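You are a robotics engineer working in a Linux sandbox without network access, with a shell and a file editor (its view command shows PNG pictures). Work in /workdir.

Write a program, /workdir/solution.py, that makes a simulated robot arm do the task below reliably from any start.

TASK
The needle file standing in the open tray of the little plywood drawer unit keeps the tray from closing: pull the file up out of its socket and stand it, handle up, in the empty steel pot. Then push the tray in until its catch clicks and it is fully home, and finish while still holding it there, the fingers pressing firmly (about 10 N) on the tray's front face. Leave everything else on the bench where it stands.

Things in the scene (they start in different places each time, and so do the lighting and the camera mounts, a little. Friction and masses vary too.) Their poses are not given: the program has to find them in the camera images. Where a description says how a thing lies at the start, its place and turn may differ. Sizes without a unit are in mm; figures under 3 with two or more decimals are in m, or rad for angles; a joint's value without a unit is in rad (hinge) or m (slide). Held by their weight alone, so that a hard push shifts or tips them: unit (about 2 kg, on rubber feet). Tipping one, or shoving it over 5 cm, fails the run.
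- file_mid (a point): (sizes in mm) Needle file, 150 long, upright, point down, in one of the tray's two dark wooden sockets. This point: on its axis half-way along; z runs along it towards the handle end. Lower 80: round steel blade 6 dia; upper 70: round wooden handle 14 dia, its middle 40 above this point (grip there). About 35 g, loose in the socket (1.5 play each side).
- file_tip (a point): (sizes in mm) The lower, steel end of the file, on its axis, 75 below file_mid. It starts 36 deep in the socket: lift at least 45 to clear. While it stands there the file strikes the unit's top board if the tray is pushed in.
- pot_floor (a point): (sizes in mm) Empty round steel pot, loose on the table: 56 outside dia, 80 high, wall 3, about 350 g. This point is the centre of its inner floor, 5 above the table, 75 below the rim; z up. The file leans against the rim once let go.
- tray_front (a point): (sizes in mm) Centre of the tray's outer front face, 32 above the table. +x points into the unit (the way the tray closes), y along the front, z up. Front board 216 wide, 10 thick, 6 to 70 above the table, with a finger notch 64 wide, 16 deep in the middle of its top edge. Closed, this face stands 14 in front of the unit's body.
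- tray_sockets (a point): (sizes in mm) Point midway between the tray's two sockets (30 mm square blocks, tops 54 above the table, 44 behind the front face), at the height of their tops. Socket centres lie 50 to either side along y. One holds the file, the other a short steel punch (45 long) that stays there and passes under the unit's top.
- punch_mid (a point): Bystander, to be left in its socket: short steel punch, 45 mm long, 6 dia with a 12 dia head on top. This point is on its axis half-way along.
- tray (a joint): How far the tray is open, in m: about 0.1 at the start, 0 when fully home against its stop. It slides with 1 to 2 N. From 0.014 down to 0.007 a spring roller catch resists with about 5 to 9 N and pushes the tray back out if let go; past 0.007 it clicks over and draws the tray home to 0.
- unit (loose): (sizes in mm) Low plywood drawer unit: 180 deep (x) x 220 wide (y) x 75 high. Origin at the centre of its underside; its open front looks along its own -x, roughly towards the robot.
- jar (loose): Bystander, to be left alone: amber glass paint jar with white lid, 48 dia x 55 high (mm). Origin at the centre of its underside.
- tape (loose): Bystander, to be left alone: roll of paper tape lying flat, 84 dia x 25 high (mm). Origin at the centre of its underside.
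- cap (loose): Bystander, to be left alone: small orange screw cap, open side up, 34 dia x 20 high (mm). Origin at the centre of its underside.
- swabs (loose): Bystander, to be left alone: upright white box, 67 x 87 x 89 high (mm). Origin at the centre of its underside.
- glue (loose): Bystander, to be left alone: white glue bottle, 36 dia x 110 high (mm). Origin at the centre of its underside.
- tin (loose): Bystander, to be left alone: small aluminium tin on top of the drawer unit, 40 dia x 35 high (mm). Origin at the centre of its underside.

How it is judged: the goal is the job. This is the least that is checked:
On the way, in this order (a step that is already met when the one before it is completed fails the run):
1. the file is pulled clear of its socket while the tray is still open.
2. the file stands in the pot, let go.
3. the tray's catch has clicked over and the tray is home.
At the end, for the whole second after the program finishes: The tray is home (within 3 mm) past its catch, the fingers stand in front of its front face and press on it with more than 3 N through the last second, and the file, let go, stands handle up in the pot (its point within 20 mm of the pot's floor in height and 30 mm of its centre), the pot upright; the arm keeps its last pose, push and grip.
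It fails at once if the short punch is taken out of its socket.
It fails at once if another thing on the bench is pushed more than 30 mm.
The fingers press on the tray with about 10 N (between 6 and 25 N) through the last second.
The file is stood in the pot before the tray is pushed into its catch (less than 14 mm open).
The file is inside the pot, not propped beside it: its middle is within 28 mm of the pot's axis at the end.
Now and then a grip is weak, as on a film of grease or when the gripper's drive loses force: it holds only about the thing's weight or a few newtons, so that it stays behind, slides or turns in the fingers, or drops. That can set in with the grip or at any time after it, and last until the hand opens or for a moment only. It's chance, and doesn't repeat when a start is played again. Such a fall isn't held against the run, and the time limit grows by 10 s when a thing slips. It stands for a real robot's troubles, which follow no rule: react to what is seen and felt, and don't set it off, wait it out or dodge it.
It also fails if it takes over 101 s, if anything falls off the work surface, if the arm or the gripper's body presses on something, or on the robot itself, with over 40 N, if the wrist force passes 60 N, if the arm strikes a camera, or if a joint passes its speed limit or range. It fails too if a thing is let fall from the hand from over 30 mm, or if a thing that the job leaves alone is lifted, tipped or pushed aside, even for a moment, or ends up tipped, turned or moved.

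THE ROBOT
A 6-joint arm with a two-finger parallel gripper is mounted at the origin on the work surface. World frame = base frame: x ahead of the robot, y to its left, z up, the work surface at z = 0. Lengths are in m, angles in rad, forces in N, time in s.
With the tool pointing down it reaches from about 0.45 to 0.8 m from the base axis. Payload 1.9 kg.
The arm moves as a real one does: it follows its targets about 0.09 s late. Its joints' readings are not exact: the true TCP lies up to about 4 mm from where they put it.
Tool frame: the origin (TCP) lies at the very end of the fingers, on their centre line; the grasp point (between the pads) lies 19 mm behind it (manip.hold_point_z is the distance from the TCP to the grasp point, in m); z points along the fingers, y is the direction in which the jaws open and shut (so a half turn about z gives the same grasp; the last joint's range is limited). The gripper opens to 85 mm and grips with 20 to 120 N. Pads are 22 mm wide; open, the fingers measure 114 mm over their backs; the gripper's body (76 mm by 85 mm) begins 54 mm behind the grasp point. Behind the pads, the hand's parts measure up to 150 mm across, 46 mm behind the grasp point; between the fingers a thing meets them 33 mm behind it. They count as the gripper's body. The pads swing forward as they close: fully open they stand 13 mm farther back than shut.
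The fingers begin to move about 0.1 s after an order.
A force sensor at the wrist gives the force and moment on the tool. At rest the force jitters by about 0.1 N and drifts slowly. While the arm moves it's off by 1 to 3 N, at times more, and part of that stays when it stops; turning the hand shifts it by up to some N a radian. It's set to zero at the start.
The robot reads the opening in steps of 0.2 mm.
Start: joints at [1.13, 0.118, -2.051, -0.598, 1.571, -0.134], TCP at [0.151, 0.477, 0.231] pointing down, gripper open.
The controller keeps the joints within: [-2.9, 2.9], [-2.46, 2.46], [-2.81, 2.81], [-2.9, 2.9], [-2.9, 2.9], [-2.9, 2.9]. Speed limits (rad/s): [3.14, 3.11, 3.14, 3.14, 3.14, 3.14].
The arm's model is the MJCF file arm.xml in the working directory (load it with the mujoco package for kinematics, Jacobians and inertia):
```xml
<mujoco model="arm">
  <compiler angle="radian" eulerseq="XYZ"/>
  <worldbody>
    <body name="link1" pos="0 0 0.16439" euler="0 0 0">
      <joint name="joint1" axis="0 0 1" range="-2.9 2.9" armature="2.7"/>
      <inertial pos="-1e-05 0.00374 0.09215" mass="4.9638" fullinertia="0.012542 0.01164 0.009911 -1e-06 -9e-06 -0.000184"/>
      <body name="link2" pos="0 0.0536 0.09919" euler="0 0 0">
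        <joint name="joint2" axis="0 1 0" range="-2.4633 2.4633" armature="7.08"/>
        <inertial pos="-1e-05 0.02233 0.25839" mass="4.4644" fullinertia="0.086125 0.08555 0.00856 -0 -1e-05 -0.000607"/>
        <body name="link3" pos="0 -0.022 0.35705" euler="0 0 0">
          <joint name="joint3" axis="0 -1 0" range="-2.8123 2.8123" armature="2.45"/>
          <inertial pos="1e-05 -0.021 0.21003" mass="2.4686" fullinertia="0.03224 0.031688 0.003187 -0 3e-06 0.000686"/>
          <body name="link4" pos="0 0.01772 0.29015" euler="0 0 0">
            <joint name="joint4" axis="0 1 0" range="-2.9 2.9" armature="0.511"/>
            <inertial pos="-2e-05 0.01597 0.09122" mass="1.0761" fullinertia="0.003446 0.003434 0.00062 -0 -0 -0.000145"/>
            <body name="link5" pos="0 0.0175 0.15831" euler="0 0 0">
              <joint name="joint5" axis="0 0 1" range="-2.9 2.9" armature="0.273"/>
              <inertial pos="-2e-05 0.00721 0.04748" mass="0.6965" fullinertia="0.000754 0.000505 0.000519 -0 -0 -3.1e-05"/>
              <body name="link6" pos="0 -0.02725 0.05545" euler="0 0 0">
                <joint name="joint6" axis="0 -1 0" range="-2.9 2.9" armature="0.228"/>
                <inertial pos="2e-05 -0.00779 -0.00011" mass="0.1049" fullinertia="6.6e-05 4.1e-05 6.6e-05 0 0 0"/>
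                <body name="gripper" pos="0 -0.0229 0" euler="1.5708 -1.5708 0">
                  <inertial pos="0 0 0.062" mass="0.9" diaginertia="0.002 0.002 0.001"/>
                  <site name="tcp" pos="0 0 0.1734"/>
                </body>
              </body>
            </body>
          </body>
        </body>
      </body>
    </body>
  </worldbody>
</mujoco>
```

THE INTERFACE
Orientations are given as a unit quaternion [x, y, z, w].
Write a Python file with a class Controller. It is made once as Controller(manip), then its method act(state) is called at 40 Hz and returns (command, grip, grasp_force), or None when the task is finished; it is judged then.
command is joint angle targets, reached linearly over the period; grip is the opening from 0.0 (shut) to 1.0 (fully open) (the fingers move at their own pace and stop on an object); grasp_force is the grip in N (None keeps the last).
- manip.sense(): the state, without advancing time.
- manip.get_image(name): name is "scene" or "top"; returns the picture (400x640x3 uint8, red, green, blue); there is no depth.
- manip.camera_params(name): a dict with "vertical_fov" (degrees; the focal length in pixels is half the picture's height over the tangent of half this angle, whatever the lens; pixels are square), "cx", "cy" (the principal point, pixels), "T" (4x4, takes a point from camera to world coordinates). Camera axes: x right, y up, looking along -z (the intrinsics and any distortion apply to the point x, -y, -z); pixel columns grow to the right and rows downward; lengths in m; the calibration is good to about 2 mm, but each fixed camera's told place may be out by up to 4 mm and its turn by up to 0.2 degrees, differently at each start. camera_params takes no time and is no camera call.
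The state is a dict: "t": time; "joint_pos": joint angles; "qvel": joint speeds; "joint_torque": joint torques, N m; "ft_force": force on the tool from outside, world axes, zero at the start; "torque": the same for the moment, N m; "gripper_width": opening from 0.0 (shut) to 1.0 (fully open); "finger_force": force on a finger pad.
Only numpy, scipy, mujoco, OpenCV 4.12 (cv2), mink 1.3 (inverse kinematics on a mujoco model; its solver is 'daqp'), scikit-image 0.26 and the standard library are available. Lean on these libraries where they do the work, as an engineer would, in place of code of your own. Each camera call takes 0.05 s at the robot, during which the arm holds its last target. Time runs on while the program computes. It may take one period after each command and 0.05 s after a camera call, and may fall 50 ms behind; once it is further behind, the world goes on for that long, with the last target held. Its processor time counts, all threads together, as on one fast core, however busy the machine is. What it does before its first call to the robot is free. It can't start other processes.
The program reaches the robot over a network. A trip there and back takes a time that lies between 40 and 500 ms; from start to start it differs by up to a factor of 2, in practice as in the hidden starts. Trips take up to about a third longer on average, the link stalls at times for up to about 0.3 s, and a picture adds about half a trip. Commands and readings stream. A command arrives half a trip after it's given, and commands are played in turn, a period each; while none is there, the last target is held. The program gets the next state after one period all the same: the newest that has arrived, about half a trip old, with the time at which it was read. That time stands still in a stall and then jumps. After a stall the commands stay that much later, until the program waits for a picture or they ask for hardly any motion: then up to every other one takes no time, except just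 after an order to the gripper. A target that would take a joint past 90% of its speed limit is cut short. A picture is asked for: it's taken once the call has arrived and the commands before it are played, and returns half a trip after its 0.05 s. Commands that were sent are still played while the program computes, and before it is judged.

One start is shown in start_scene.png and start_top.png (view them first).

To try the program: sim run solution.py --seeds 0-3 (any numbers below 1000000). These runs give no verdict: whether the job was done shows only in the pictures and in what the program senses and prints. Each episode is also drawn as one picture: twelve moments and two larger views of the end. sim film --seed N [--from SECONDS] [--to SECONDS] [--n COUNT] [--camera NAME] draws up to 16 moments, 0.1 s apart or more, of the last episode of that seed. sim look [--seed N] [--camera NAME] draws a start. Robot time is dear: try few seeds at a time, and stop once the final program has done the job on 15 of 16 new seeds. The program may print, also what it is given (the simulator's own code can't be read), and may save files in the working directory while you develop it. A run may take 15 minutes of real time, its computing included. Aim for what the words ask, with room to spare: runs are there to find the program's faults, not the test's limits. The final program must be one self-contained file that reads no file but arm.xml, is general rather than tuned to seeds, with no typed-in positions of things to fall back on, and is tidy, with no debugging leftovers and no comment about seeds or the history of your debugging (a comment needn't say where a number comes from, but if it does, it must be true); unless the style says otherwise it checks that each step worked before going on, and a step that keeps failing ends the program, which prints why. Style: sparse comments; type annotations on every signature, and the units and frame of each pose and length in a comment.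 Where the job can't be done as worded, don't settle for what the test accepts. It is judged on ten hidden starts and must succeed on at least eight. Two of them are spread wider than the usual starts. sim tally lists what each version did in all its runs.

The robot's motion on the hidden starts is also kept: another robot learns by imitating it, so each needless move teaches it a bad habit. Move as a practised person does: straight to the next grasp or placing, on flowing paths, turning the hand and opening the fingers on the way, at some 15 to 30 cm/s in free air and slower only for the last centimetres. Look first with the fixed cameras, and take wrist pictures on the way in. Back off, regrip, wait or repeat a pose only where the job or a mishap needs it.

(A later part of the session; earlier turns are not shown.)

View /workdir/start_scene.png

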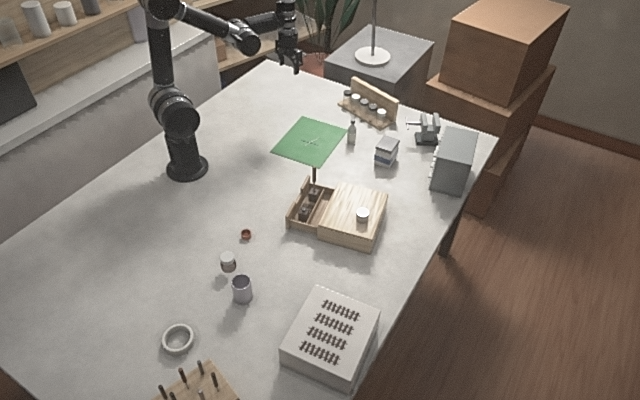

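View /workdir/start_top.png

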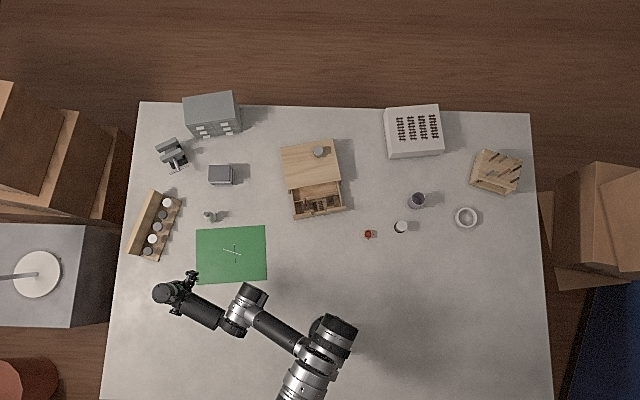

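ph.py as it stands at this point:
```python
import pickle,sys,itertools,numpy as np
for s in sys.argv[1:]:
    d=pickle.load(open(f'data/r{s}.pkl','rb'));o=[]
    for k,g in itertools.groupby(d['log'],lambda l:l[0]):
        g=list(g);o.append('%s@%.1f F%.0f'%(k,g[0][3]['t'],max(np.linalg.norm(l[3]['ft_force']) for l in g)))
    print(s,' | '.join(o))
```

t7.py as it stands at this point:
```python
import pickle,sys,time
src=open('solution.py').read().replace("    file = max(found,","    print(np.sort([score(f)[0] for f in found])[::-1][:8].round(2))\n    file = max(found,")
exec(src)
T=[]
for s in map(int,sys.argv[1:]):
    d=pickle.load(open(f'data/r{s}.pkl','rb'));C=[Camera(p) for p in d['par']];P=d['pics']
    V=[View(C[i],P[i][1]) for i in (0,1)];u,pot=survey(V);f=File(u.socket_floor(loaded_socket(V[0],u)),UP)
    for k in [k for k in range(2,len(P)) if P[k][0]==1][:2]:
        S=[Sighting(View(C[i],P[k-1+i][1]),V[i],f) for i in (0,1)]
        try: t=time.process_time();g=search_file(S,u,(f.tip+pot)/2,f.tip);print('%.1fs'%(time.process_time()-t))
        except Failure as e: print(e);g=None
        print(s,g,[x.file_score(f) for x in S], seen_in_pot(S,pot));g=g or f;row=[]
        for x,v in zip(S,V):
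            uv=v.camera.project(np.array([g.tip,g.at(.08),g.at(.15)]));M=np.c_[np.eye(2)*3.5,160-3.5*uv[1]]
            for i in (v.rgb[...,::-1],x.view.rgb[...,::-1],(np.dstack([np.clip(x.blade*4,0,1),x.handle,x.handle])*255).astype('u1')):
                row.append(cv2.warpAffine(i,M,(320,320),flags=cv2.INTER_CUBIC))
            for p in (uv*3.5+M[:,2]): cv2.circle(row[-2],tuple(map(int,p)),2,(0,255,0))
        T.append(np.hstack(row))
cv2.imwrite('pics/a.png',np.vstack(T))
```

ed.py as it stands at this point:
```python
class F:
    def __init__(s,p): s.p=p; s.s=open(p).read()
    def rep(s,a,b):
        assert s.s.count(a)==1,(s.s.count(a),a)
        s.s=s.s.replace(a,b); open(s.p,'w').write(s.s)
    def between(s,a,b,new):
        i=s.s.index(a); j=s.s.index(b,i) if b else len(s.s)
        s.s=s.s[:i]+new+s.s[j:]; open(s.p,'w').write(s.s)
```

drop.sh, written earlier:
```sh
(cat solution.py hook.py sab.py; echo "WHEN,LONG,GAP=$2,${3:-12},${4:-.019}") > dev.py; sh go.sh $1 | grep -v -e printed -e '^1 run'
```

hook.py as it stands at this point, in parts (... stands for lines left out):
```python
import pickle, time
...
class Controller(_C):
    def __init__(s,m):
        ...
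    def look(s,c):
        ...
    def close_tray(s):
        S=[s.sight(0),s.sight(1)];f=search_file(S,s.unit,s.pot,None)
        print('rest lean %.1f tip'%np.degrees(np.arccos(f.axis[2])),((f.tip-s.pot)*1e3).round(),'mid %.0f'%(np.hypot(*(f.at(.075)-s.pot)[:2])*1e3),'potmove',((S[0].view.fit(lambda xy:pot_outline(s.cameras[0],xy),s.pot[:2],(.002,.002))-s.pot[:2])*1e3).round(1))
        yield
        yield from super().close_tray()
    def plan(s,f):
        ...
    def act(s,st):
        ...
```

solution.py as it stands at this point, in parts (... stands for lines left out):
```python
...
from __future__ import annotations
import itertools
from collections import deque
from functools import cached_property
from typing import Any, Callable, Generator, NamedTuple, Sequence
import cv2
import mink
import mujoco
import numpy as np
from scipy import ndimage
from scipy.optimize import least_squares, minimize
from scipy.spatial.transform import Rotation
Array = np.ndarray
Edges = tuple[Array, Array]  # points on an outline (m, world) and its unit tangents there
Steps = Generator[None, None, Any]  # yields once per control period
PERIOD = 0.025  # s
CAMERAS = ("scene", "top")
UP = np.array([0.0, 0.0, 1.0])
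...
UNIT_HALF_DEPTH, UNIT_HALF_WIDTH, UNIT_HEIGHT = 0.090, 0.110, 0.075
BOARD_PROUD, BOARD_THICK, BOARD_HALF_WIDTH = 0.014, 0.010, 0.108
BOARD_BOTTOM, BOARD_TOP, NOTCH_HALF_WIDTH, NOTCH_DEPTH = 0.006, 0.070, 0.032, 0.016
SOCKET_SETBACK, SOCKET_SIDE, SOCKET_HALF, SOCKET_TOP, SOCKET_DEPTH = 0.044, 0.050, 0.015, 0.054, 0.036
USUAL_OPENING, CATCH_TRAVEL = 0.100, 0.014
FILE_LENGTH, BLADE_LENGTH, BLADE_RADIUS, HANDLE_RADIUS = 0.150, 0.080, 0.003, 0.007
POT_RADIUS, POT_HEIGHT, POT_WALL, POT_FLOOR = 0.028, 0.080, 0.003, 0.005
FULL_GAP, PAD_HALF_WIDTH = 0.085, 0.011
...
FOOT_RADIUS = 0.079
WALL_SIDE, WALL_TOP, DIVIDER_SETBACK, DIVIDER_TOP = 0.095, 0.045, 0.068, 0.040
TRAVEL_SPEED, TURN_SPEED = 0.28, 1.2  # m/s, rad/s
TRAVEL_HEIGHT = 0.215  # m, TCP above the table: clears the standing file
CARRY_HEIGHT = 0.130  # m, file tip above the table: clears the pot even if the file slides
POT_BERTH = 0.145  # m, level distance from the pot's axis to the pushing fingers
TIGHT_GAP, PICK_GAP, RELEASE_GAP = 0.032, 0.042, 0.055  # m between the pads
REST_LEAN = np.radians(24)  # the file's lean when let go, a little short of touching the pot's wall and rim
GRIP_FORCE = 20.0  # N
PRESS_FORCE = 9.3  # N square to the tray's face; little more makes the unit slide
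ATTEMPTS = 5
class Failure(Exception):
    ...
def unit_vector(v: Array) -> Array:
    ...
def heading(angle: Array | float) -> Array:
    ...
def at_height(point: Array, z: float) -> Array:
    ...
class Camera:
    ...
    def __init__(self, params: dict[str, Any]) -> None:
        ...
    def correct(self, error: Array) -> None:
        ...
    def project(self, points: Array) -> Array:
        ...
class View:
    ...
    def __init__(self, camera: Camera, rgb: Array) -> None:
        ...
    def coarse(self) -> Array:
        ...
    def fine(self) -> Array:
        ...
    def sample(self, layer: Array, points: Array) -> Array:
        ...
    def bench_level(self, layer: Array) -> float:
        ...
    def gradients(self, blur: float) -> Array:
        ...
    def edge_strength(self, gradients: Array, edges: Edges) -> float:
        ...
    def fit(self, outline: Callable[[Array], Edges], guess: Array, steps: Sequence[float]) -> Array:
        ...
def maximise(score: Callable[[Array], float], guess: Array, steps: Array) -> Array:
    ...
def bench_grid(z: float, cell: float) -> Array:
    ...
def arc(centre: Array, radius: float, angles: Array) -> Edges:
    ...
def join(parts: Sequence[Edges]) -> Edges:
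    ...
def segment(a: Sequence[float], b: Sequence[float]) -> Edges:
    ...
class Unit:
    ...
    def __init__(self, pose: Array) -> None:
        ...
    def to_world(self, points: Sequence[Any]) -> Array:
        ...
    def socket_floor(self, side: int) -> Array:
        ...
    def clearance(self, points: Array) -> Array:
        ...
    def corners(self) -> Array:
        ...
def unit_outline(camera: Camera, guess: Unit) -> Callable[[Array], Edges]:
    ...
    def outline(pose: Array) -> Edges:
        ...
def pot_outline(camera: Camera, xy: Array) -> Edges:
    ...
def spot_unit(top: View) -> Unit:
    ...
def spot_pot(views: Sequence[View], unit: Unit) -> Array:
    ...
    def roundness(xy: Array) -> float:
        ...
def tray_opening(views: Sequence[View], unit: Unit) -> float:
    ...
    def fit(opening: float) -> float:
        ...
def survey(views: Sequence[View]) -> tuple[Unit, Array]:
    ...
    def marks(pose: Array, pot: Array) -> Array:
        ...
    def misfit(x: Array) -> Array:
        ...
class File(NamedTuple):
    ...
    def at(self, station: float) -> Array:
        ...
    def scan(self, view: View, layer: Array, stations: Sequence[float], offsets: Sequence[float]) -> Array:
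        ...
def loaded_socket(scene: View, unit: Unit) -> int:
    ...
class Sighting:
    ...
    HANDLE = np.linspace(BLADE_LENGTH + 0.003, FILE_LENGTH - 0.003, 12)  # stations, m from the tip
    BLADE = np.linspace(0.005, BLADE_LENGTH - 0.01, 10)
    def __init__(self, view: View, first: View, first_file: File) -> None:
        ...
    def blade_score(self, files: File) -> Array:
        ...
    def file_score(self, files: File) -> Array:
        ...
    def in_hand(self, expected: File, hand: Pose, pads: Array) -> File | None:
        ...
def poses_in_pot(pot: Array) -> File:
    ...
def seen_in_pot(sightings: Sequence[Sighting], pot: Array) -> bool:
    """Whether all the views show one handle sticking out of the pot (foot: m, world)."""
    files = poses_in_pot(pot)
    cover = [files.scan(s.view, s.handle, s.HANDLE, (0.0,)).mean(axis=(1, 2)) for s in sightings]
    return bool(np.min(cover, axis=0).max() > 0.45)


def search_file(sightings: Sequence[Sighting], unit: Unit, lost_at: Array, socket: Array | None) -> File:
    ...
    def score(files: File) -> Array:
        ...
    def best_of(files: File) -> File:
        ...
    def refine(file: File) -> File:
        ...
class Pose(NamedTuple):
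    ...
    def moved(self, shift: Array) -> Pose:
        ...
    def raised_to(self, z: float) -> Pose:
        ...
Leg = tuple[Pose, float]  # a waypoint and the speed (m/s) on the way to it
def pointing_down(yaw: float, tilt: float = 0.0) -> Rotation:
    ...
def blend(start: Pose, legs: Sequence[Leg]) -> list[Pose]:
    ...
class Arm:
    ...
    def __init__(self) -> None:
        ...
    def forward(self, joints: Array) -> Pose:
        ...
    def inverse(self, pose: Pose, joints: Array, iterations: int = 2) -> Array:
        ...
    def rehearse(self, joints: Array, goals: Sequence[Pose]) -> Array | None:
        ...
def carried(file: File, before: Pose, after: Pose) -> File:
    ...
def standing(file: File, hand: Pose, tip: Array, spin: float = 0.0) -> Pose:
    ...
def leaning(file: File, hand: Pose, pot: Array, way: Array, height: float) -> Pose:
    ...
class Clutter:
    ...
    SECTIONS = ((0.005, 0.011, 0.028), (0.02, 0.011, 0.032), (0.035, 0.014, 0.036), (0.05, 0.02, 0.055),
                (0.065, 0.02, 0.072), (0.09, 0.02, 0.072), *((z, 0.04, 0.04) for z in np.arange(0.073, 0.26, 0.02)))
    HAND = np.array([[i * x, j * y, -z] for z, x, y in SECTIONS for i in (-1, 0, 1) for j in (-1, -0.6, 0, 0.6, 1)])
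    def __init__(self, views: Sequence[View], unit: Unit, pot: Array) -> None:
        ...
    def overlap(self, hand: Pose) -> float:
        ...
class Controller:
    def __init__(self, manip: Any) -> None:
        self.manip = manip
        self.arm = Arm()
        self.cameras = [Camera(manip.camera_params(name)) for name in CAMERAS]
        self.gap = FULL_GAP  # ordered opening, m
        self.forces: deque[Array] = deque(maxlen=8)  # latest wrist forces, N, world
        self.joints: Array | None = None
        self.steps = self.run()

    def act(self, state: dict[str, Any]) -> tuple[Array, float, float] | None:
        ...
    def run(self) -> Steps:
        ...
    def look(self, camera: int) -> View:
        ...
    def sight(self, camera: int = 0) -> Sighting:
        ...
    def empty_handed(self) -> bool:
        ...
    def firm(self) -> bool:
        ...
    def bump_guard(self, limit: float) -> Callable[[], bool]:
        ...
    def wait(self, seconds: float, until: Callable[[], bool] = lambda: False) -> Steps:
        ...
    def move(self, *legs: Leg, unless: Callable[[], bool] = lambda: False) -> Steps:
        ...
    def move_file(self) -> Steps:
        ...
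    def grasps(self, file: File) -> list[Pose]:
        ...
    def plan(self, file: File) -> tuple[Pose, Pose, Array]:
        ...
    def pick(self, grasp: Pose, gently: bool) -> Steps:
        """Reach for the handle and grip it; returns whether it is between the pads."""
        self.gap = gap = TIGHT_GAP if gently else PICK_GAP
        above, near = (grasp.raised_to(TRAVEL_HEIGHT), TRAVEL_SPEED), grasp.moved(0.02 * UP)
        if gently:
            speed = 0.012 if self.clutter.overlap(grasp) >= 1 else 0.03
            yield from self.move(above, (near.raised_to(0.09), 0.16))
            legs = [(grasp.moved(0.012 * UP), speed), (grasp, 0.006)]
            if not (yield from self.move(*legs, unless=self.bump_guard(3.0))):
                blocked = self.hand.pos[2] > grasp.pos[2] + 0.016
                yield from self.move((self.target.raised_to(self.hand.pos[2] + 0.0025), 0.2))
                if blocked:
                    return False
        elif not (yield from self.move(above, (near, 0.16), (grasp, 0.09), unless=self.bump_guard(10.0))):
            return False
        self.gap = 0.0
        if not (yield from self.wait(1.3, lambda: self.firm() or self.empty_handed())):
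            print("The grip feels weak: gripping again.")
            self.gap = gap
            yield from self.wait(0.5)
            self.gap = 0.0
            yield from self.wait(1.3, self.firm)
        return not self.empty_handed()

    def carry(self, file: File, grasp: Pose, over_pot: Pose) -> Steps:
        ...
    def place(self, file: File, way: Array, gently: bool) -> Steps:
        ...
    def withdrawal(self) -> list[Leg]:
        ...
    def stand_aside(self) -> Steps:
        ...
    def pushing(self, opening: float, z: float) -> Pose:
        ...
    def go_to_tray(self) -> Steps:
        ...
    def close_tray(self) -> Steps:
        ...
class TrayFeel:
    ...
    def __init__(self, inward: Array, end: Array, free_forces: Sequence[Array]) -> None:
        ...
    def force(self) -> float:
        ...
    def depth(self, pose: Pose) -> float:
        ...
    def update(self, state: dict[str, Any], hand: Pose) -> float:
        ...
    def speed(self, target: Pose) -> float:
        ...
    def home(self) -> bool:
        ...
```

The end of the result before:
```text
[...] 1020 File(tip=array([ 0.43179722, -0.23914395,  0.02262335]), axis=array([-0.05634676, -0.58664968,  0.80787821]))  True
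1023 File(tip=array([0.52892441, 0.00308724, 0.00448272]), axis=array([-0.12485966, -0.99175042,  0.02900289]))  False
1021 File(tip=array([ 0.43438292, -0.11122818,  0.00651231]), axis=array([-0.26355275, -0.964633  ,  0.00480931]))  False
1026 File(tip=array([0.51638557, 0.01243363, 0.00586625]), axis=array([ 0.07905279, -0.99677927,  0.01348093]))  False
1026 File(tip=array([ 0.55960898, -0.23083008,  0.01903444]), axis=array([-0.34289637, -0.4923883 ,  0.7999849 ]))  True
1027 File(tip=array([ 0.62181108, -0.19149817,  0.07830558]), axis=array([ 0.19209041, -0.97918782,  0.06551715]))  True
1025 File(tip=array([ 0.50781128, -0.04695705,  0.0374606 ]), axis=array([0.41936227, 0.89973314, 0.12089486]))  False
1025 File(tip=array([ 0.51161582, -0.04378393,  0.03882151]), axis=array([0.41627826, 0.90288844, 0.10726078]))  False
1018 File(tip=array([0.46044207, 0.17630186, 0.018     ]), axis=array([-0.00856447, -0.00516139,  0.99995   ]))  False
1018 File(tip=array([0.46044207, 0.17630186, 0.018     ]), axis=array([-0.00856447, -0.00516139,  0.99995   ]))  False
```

```bash
cd /workdir; sed -i 's/axis=0).max() > 0.45)/axis=0).max() > 0.55)/' solution.py; sed -i "s/'mid %.0f'%(np.hypot(\*(f.at(.075)/'end %.0f'%(np.hypot(*(f.at(.15)/" hook.py
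(sh drop.sh 29 55 3 .0155; sh drop.sh 30 50; sh drop.sh 31 38; sh drop.sh 32 4 22) | grep -v peaks; python ph.py 29 30 31 32; sim tally | tail -5; python t7.py 29 30 31 32 >/dev/null
```

View /workdir/pics/a.png

```text
seed 29: ran (24.84 s, 1.65 s of it while the program computed)
    sabotage at 5.775 [ 0.496 -0.035  0.238]
    The file has shifted in the fingers: allowing for it.
    rest lean 33.5 tip [-40.  -1.  13.] end 43 potmove [-6.6  0.4]
    Done: the file is in the pot and the tray is held home with 8.9 N.
    hold [9.2 8.9 7.8] [9.2 9.2 8. ] depth 2.4
seed 29 drawn, picture: /workdir/pics/film_72_29.png
seed 30: ran (52.98 s, 6.63 s of it while the program computed)
    sabotage at 6.025 [ 0.537 -0.047  0.238]
    The file slipped out of the fingers.
    t 9.2 file [ 0.535 -0.139  0.007] [ 0.98  0.21 -0.  ]
    The fingers missed the file.
    t 19.2 file [ 0.535 -0.139  0.007] [0.98 0.21 0.  ]
    The fingers missed the file.
    t 29.0 file [ 0.536 -0.139  0.007] [0.98 0.21 0.  ]
    The fingers missed the file.
    t 38.7 file [ 0.535 -0.137  0.006] [0.98 0.19 0.01]
    The fingers missed the file.
    Stopped: the file is not in the pot after 5 attempts.
    hold [ 0.  -0.4 -0.3] [ 0.  -0.1 -0. ] depth -110.2
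seed 30 drawn, picture: /workdir/pics/film_73_30.png
seed 31: ran (72.19 s, 6.53 s of it while the program computed)
    sabotage at 5.9583 [ 0.574 -0.014  0.233]
    The file slipped out of the fingers.
    t 8.9 file [ 0.56  -0.053  0.003] [-0.05 -1.    0.05]
    The fingers missed the file.
    t 24.2 file [ 0.56  -0.052  0.002] [-0.04 -1.    0.04]
    The fingers missed the file.
    t 38.4 file [ 0.559 -0.053  0.002] [-0.04 -1.    0.05]
    The fingers missed the file.
    t 52.8 file [ 0.56  -0.053  0.003] [-0.05 -1.    0.04]
    The fingers missed the file.
    Stopped: the file is not in the pot after 5 attempts.
    hold [ 0.  -0.1 -0.3] [ 0.   0.1 -0.1] depth -196.9
seed 31 drawn, picture: /workdir/pics/film_74_31.png
seed 32: ran (28.37 s, 2.29 s of it while the program computed)
    sabotage at 3.875 [0.493 0.289 0.127]
    The file slipped out of the fingers.
    t 6.2 file [0.493 0.289 0.018] [0. 0. 1.]
    rest lean 29.0 tip [-23.  -5.   8.] end 49 potmove [ 0.6 -0.3]
    Done: the file is in the pot and the tray is held home with 8.8 N.
    hold [8.9 9.5 7.8] [8.9 9.7 8. ] depth 4.2
seed 32 drawn, picture: /workdir/pics/film_75_32.png
29 pick@0.0 F2 | carry@4.4 F4 | place@7.0 F10 | go_to_tray@12.7 F3 | close_tray@15.6 F16 | end@22.0 F12
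30 pick@0.0 F2 | carry@4.8 F4 | stand_aside@6.8 F2 | pick@9.2 F39 | stand_aside@16.4 F26 | pick@19.2 F37 | stand_aside@26.2 F29 | pick@29.0 F38 | stand_aside@35.9 F29 | pick@38.7 F37 | stand_aside@45.7 F31 | end@48.4 F1
31 pick@0.0 F2 | carry@5.0 F4 | stand_aside@6.8 F2 | pick@8.9 F25 | stand_aside@20.9 F23 | pick@24.2 F31 | stand_aside@35.1 F30 | pick@38.4 F23 | stand_aside@49.5 F22 | pick@52.8 F21 | stand_aside@63.9 F19 | end@67.2 F1
32 pick@0.0 F3 | carry@3.8 F4 | stand_aside@4.9 F2 | pick@6.2 F3 | carry@10.4 F3 | place@13.7 F3 | go_to_tray@15.8 F3 | close_tray@19.5 F14 | end@25.5 F13
version 28, dev.py: 1 runs, on seeds 29; peak wrist force 12 N, highest fall 14 mm, largest shift of a thing to be left alone 0 mm
version 29, dev.py: 1 runs, on seeds 30; peak wrist force 38 N, highest fall 71 mm, largest shift of a thing to be left alone 1 mm
version 30, dev.py: 1 runs, on seeds 31; peak wrist force 31 N, highest fall 71 mm, largest shift of a thing to be left alone 1 mm
version 31, dev.py: 1 runs, on seeds 32; peak wrist force 12 N, highest fall 0 mm, largest shift of a thing to be left alone 0 mm
The program as it stands hasn't run.
```

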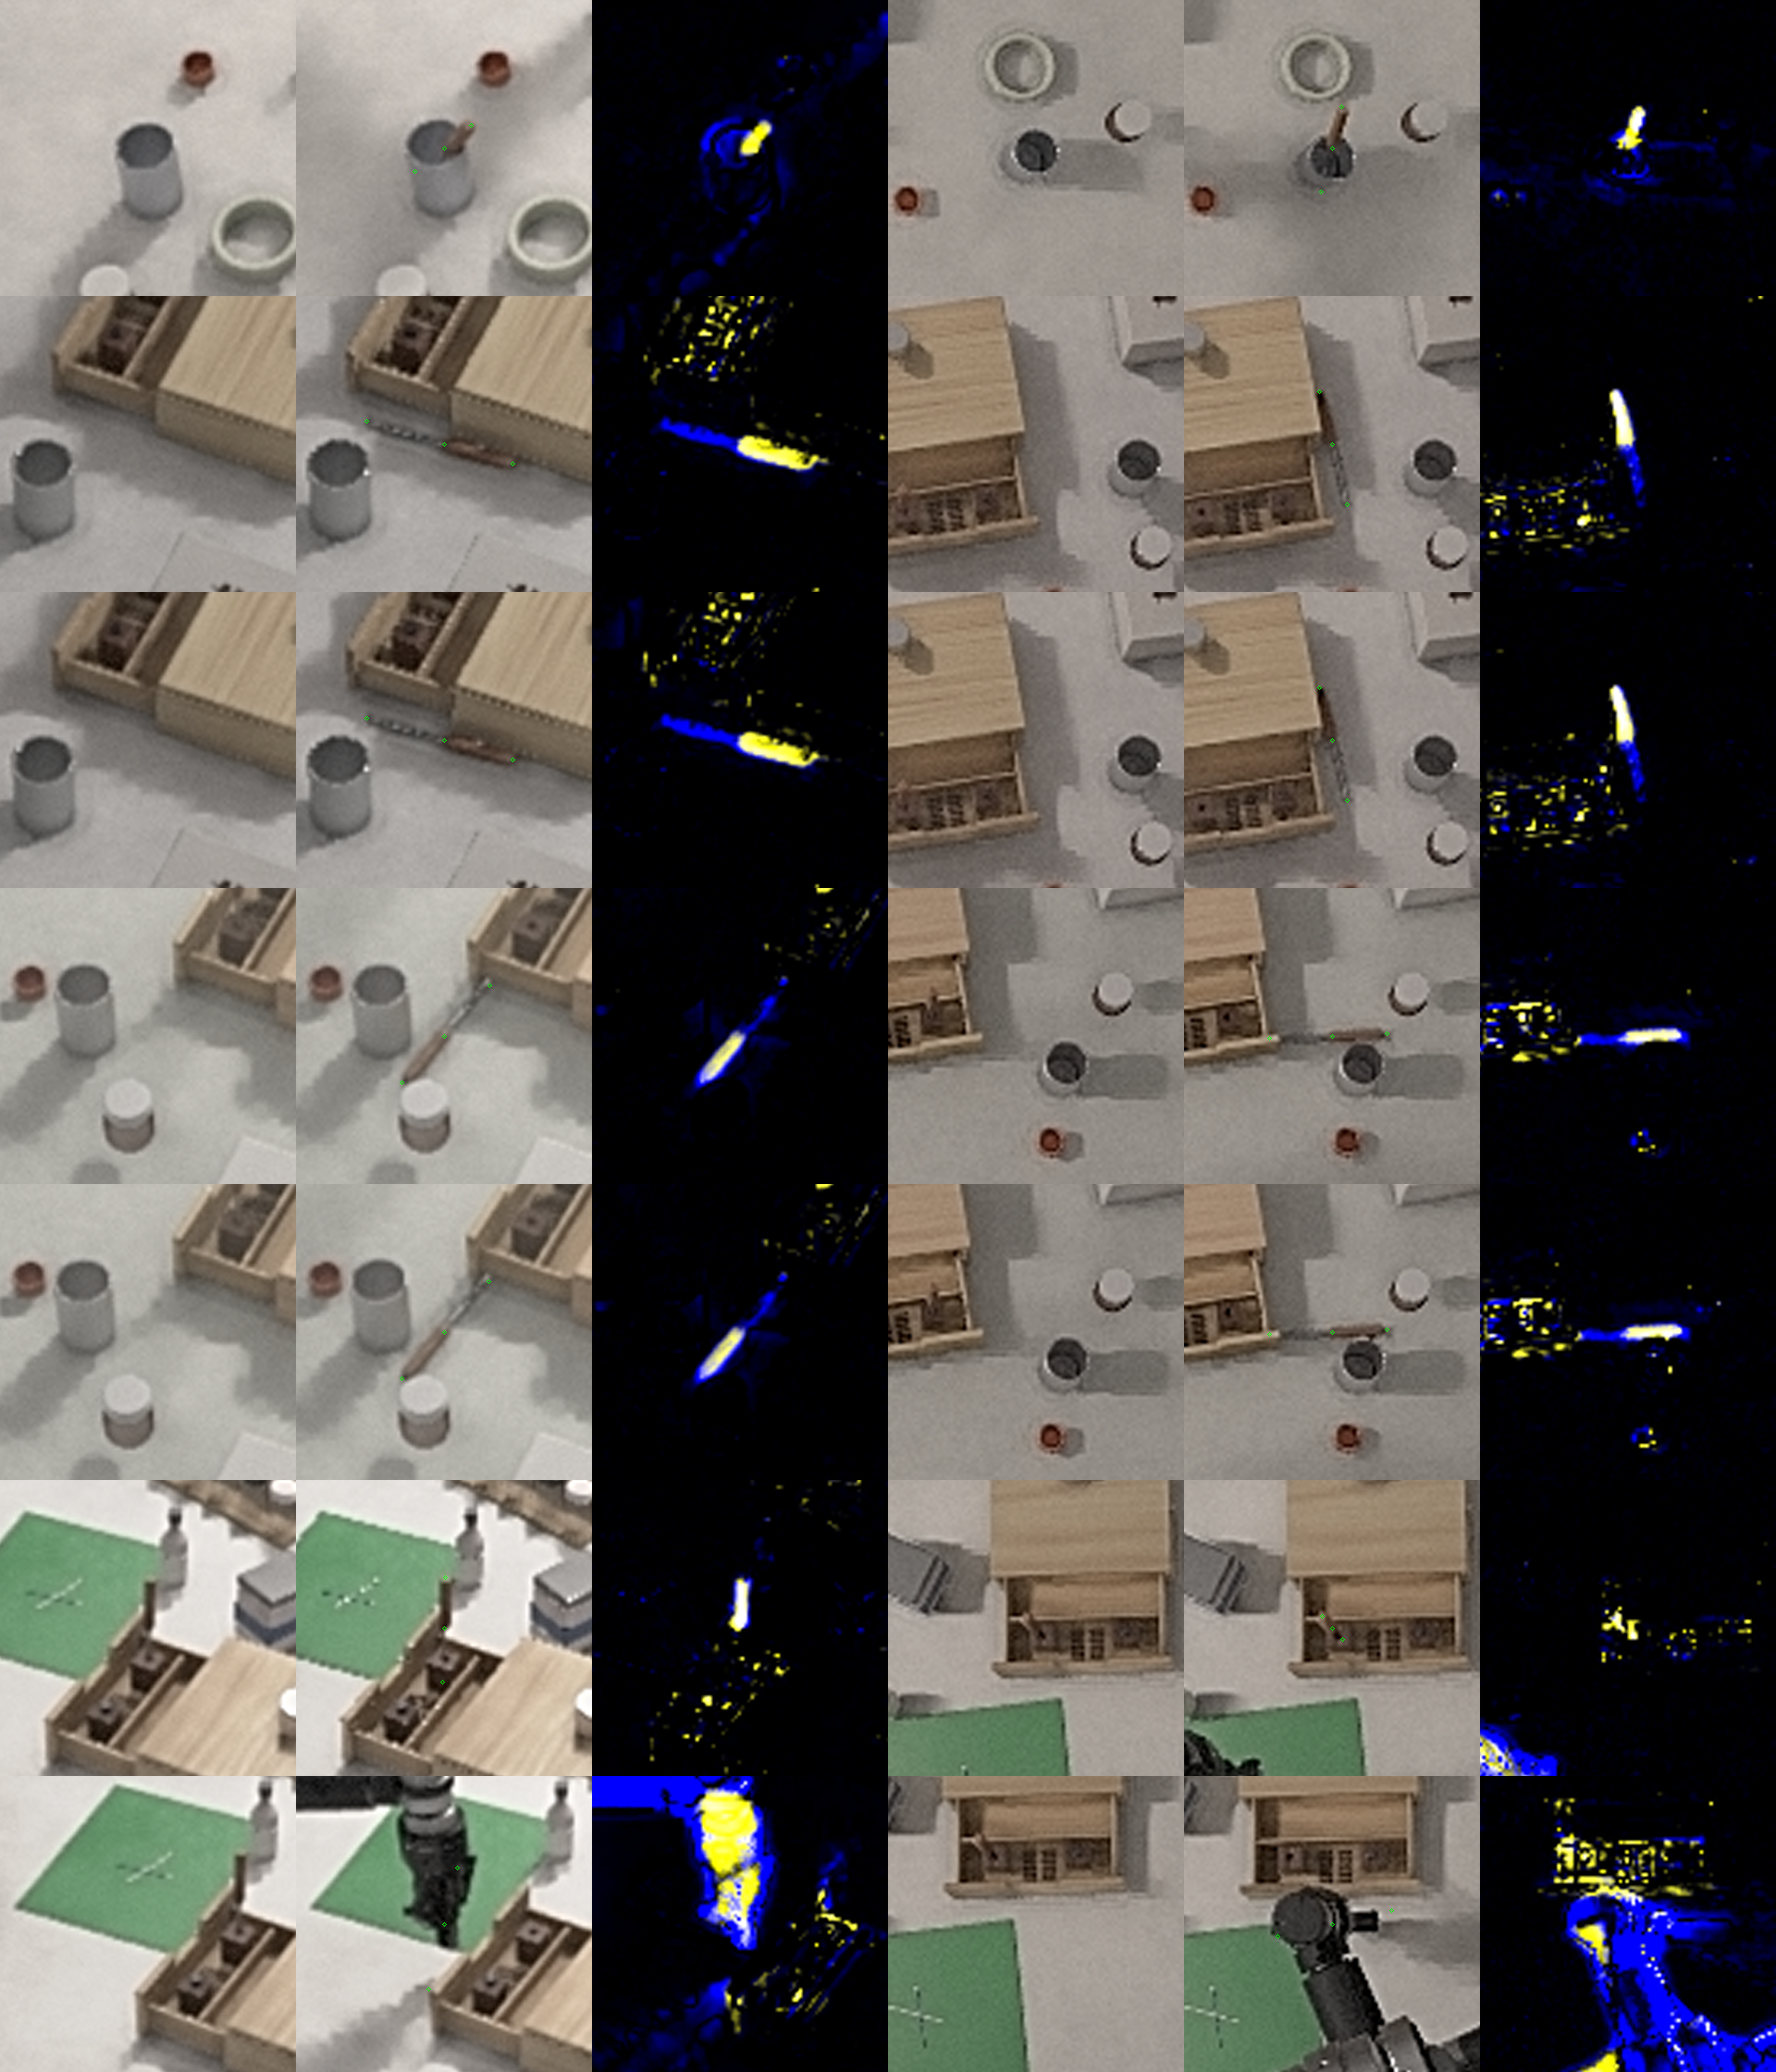

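```bash
cd /workdir; python - <<'E'
from ed import F
f=F('solution.py')
f.rep("""                if blocked:
                    return False
""","""                if blocked and self.was_blocked:
                    raise Failure("there is no room for the fingers where the file has fallen")
                self.was_blocked = blocked
                if blocked:
                    return False
""")
f.rep("        self.steps = self.run()","        self.was_blocked = False\n        self.steps = self.run()")
f.rep("self.joints: Array | None = None","self.joints: Array | None = None  # last command, rad")
E
python - <<'E'
import ast
src=open('/workdir/solution.py').read();t=ast.parse(src)
for n in ast.walk(t):
    if isinstance(n,ast.FunctionDef) and (n.returns is None or any(a.annotation is None and a.arg!='self' for a in n.args.args)): print('unannotated',n.name)
import re,collections
c=collections.Counter(re.findall(r'\w+',src))
print([n.id for n in ast.walk(t) if isinstance(n,ast.Name) and isinstance(n.ctx,ast.Store) and c[n.id]==1],[n.name for n in ast.walk(t) if isinstance(n,(ast.FunctionDef,ast.alias)) and c[n.name]==1])
E
grep -n -i -e dbg -e seed solution.py; sim run solution.py --seeds 200-207 | grep -v -e printed -e drawn; sim tally | tail -1
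```

```text
[] ['annotations', 'numpy', 'act']
seed 200: ran (18.96 s, 0.6 s of it while the program computed)
  peaks (forces smoothed over 0.04 s; joint_speed as a share of its limit): {'wrist_N': 13.21, 'joint_speed': 0.48}
    Done: the file is in the pot and the tray is held home with 9.0 N.
seed 201: ran (18.91 s, 0.21 s of it while the program computed)
  peaks (forces smoothed over 0.04 s; joint_speed as a share of its limit): {'wrist_N': 13.58, 'joint_speed': 0.43}
    Done: the file is in the pot and the tray is held home with 9.4 N.
seed 202: ran (17.44 s, 0.23 s of it while the program computed)
  peaks (forces smoothed over 0.04 s; joint_speed as a share of its limit): {'wrist_N': 13.78, 'joint_speed': 0.41}
    Done: the file is in the pot and the tray is held home with 8.9 N.
seed 203: ran (18.05 s, 0.48 s of it while the program computed)
  peaks (forces smoothed over 0.04 s; joint_speed as a share of its limit): {'wrist_N': 13.72, 'joint_speed': 0.49}
    Done: the file is in the pot and the tray is held home with 8.9 N.
seed 204: ran (19.52 s, 0.3 s of it while the program computed)
  peaks (forces smoothed over 0.04 s; joint_speed as a share of its limit): {'wrist_N': 15.46, 'joint_speed': 0.45}
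    Done: the file is in the pot and the tray is held home with 9.4 N.
seed 205: ran (21.8 s, 0.38 s of it while the program computed)
  peaks (forces smoothed over 0.04 s; joint_speed as a share of its limit): {'wrist_N': 13.86, 'joint_speed': 0.47}
    The file slipped out of the fingers.
    Done: the file is in the pot and the tray is held home with 9.8 N.
seed 206: ran (17.19 s, 0.54 s of it while the program computed)
  peaks (forces smoothed over 0.04 s; joint_speed as a share of its limit): {'wrist_N': 12.31, 'joint_speed': 0.41}
    Done: the file is in the pot and the tray is held home with 8.8 N.
seed 207: ran (17.89 s, 0.23 s of it while the program computed)
  peaks (forces smoothed over 0.04 s; joint_speed as a share of its limit): {'wrist_N': 13.12, 'joint_speed': 0.42}
    Done: the file is in the pot and the tray is held home with 8.9 N.
8 run
version 32, solution.py as it stands: 8 runs, on seeds 200-207; peak wrist force 16 N, highest fall 0 mm, largest shift of a thing to be left alone 0 mm
```

```bash
cd /workdir; sim run solution.py --seeds 208-215 | grep -v -e printed -e drawn; sim tally | tail -1
python - <<'E'
import cv2,glob,numpy as np
T=[]
for s in range(200,216):
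    im=cv2.imread(sorted(glob.glob(f'/workdir/pics/film_*_{s}.png'))[-1])
    t=cv2.resize(im[810:1050,770:1020],None,fx=1.9,fy=1.9,interpolation=cv2.INTER_CUBIC);cv2.putText(t,str(s),(390,440),0,.8,(0,0,255),2);T.append(t)
cv2.imwrite('/workdir/pics/a.png',np.vstack([np.hstack(T[i:i+4]) for i in range(0,16,4)]))
E
cp pics/film_*_205.png pics/b.png
```

View /workdir/pics/a.png

View /workdir/pics/b.png

```text
seed 208: ran (18.55 s, 0.5 s of it while the program computed)
  peaks (forces smoothed over 0.04 s; joint_speed as a share of its limit): {'wrist_N': 12.73, 'joint_speed': 0.43}
    Done: the file is in the pot and the tray is held home with 8.8 N.
seed 209: ran (20.41 s, 0.47 s of it while the program computed)
  peaks (forces smoothed over 0.04 s; joint_speed as a share of its limit): {'wrist_N': 14.25, 'joint_speed': 0.43}
    Done: the file is in the pot and the tray is held home with 8.8 N.
seed 210: ran (19.35 s, 0.72 s of it while the program computed)
  peaks (forces smoothed over 0.04 s; joint_speed as a share of its limit): {'wrist_N': 13.16, 'joint_speed': 0.43}
    Done: the file is in the pot and the tray is held home with 9.1 N.
seed 211: ran (22.4 s, 0.38 s of it while the program computed)
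  peaks (forces smoothed over 0.04 s; joint_speed as a share of its limit): {'wrist_N': 13.41, 'joint_speed': 0.37}
    Done: the file is in the pot and the tray is held home with 8.8 N.
seed 212: ran (18.52 s, 0.17 s of it while the program computed)
  peaks (forces smoothed over 0.04 s; joint_speed as a share of its limit): {'wrist_N': 13.11, 'joint_speed': 0.35}
    Done: the file is in the pot and the tray is held home with 8.8 N.
seed 213: ran (18.86 s, 0.41 s of it while the program computed)
  peaks (forces smoothed over 0.04 s; joint_speed as a share of its limit): {'wrist_N': 14.29, 'joint_speed': 0.31}
    Done: the file is in the pot and the tray is held home with 9.8 N.
seed 214: ran (19.13 s, 0.66 s of it while the program computed)
  peaks (forces smoothed over 0.04 s; joint_speed as a share of its limit): {'wrist_N': 12.59, 'joint_speed': 0.39}
    Done: the file is in the pot and the tray is held home with 8.8 N.
seed 215: ran (18.25 s, 0.35 s of it while the program computed)
  peaks (forces smoothed over 0.04 s; joint_speed as a share of its limit): {'wrist_N': 13.68, 'joint_speed': 0.44}
    Done: the file is in the pot and the tray is held home with 9.1 N.
8 run
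version 32, solution.py as it stands: 16 runs, on seeds 200-215; peak wrist force 16 N, highest fall 0 mm, largest shift of a thing to be left alone 0 mm
```

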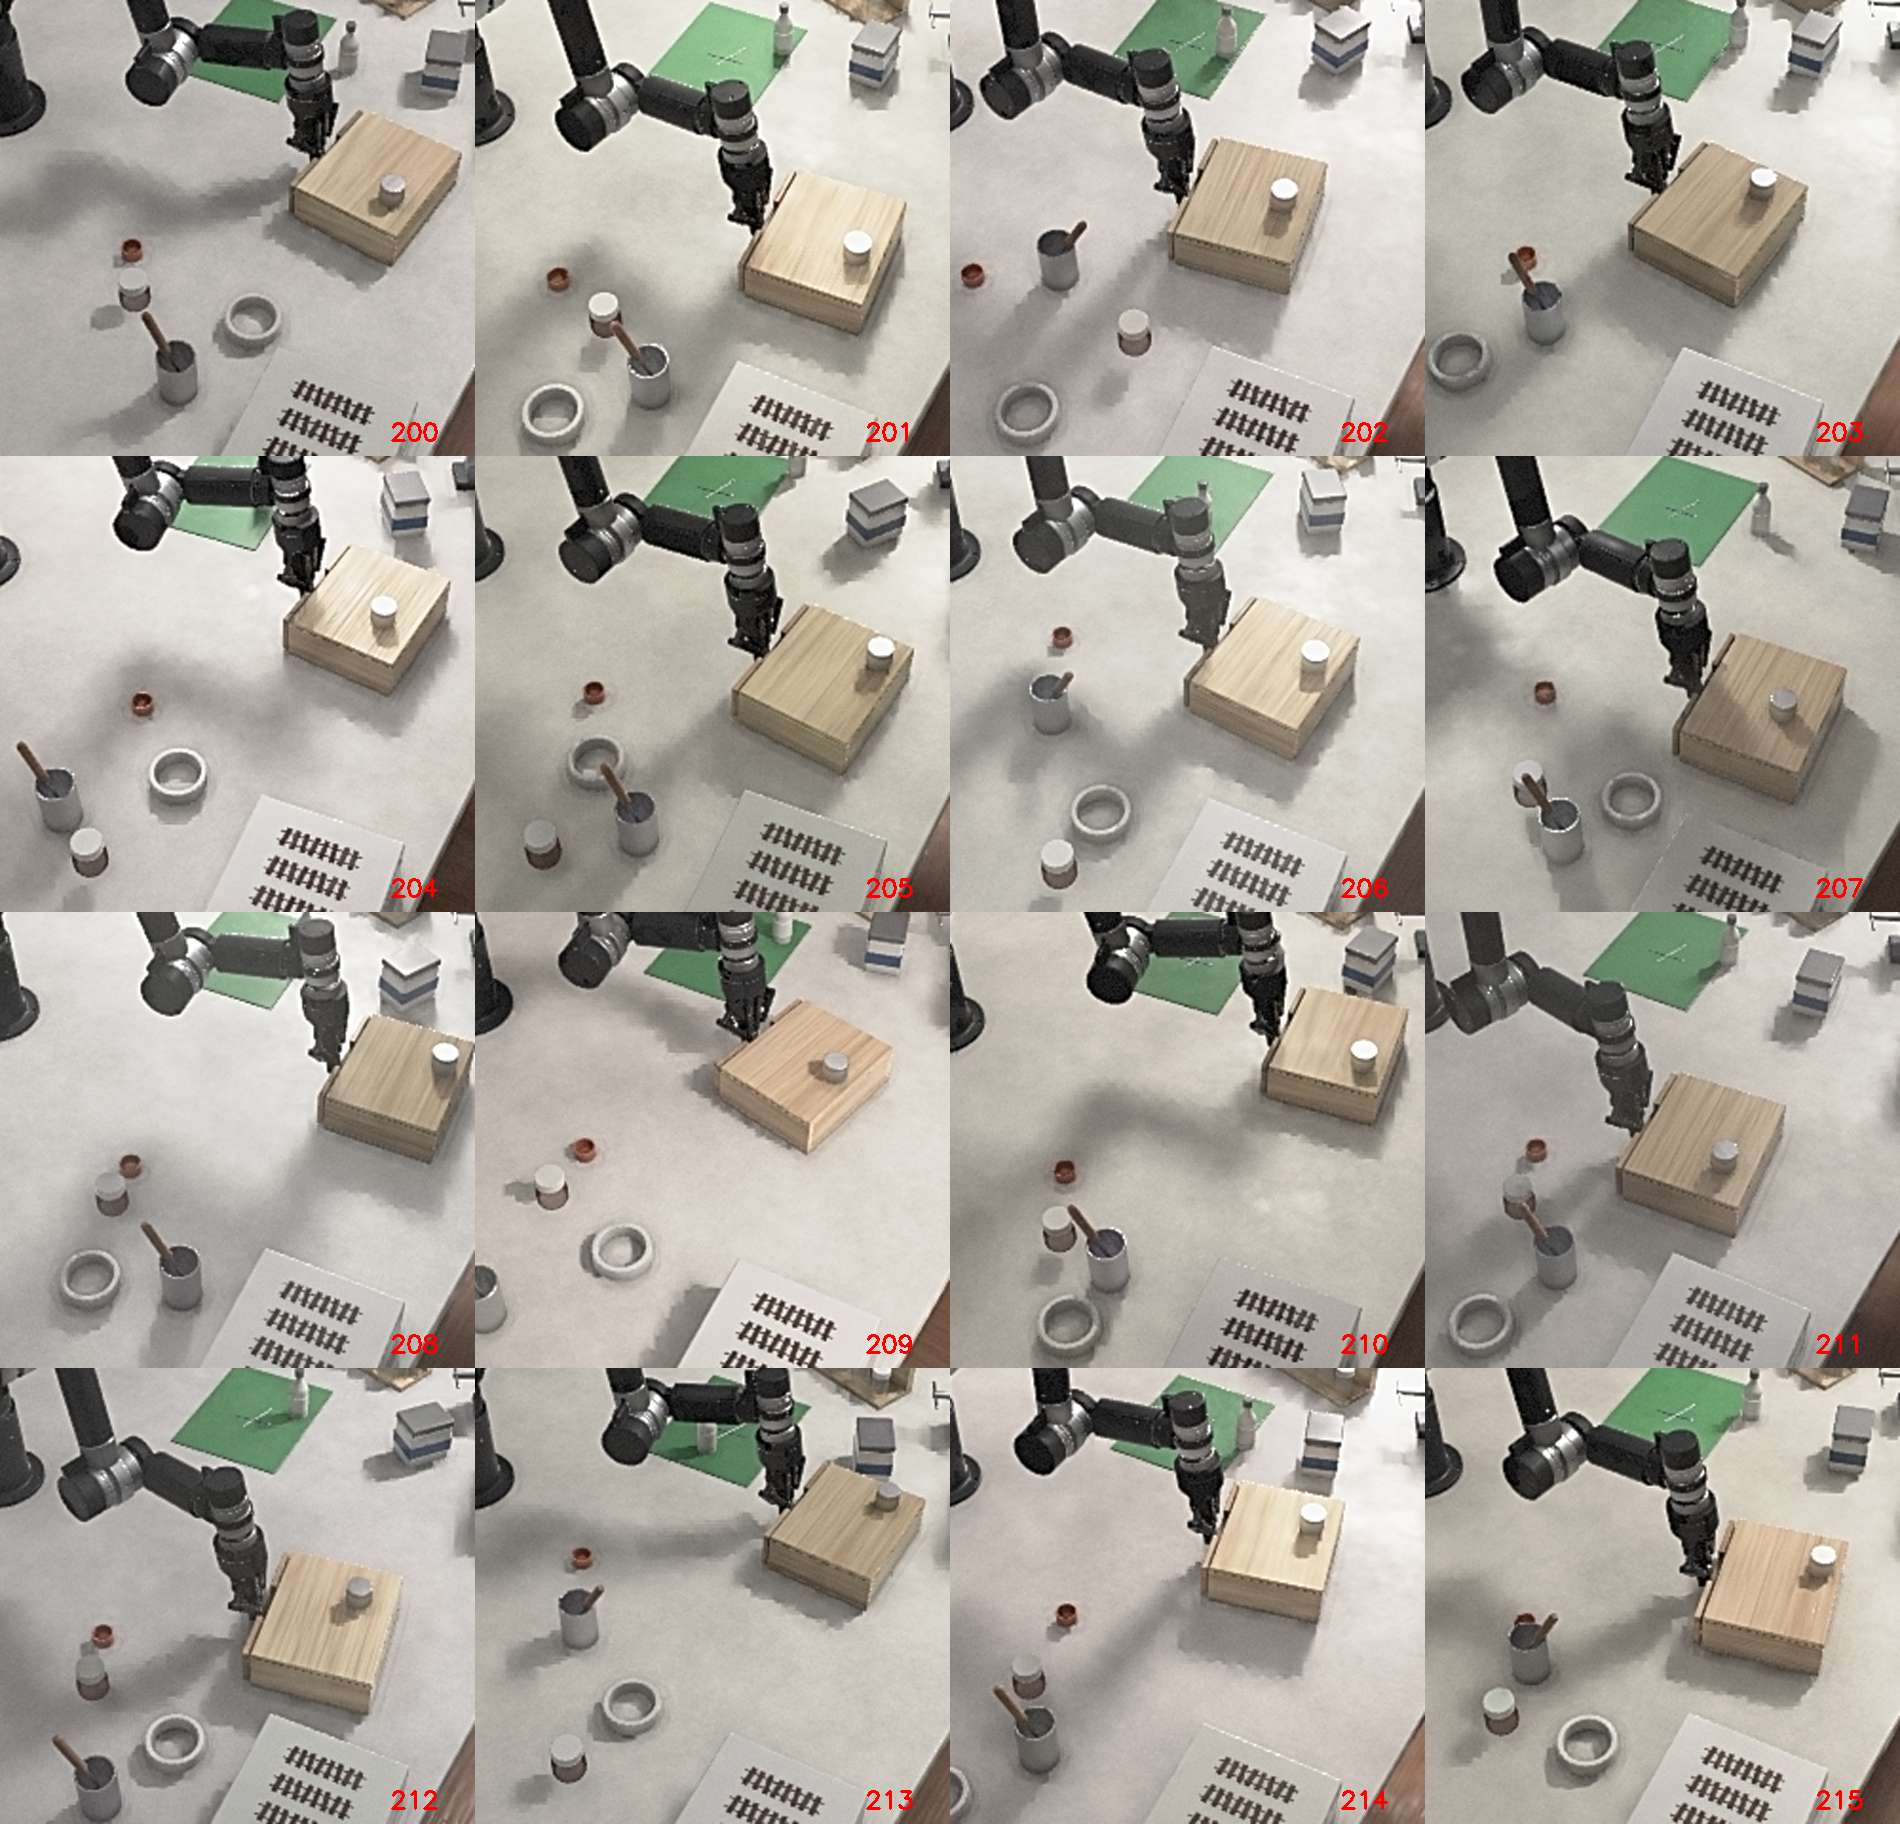

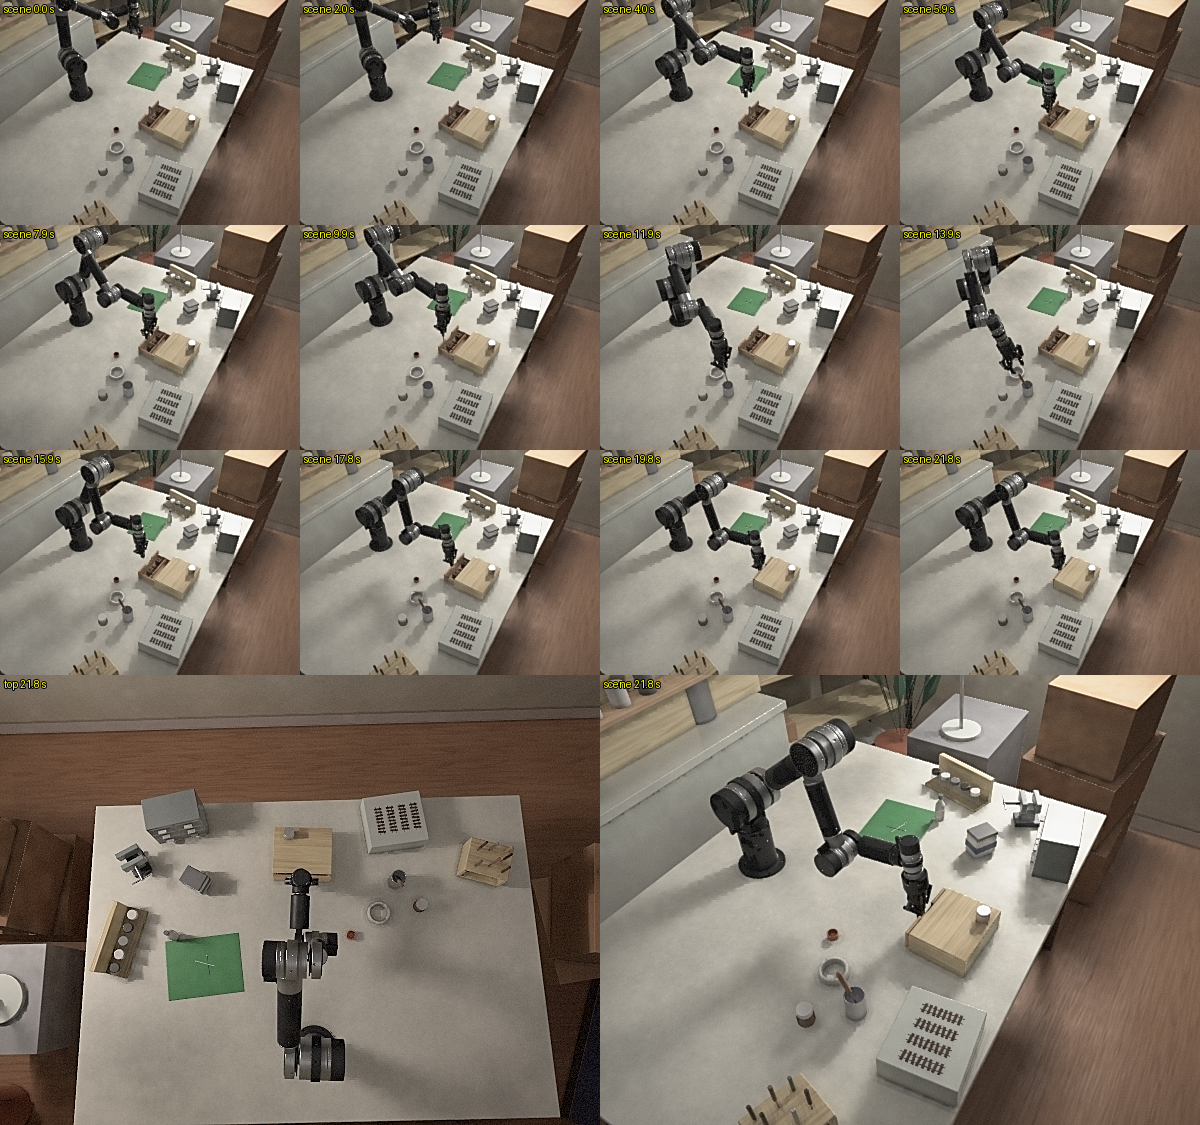

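```bash
cd /workdir; python -c "
import cv2,glob,numpy as np
a,b=[cv2.imread(glob.glob(f'pics/film_*_{s}.png')[0]) for s in (209,211)];cv2.imwrite('pics/a.png',np.vstack([b[:675],a[675:]]))"; mkdir -p dev; mv t?.py ph.py show.py hook.py sab.py dev.py ctl0.py perc.py ed.py grab.py mont.py *.sh data dev/; rm -rf __pycache__; ls; sim tally | tail -1
```

View /workdir/pics/a.png

```text
arm.xml
dev
pics
solution.py
start_scene.png
start_top.png
version 32, solution.py as it stands: 16 runs, on seeds 200-215; peak wrist force 16 N, highest fall 0 mm, largest shift of a thing to be left alone 0 mm
```

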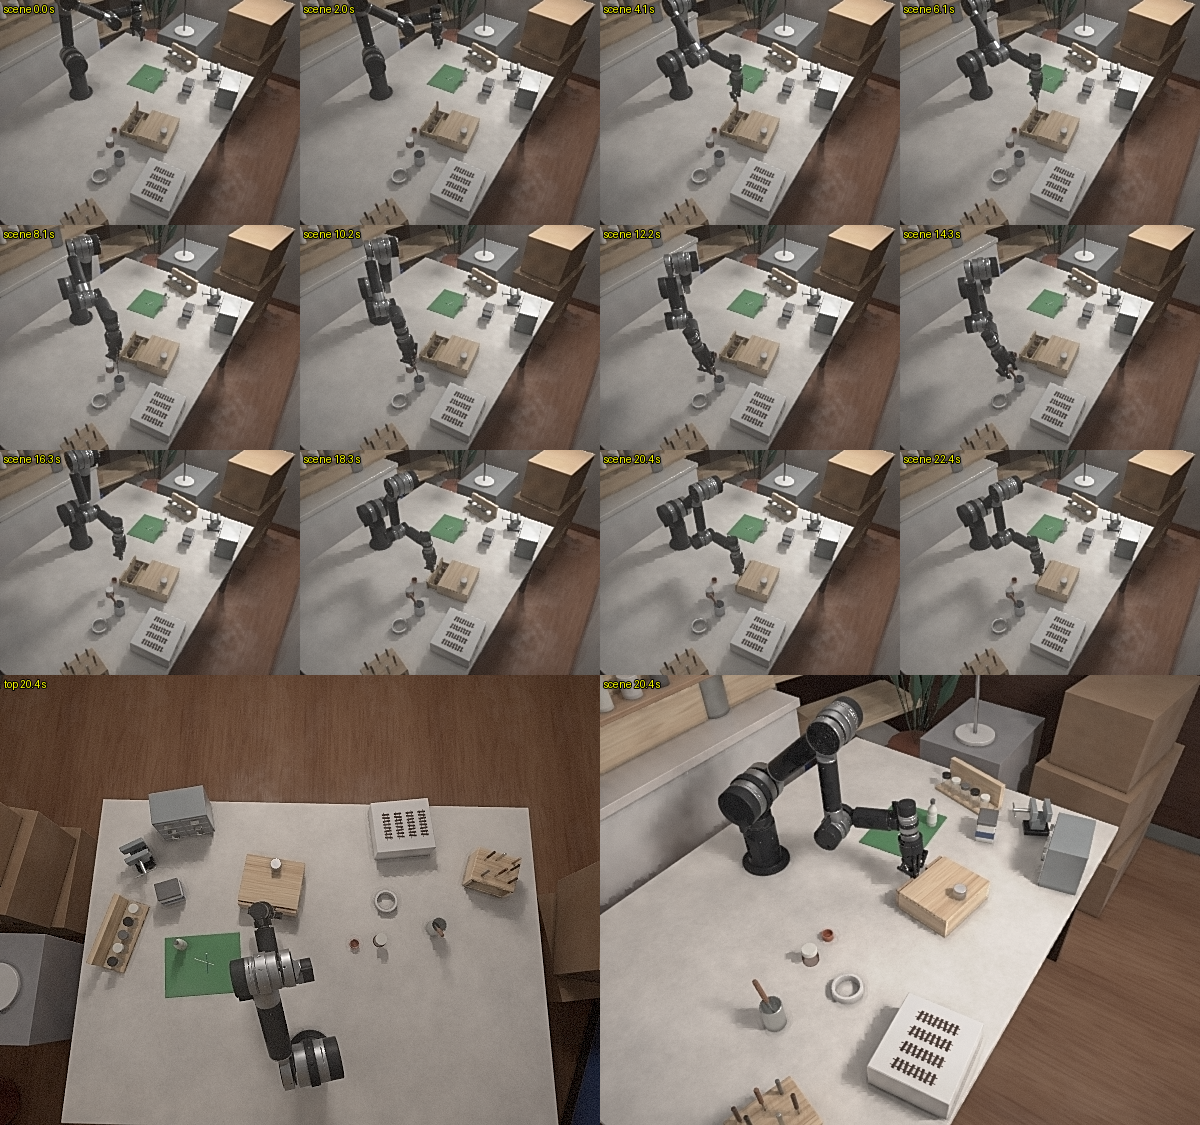

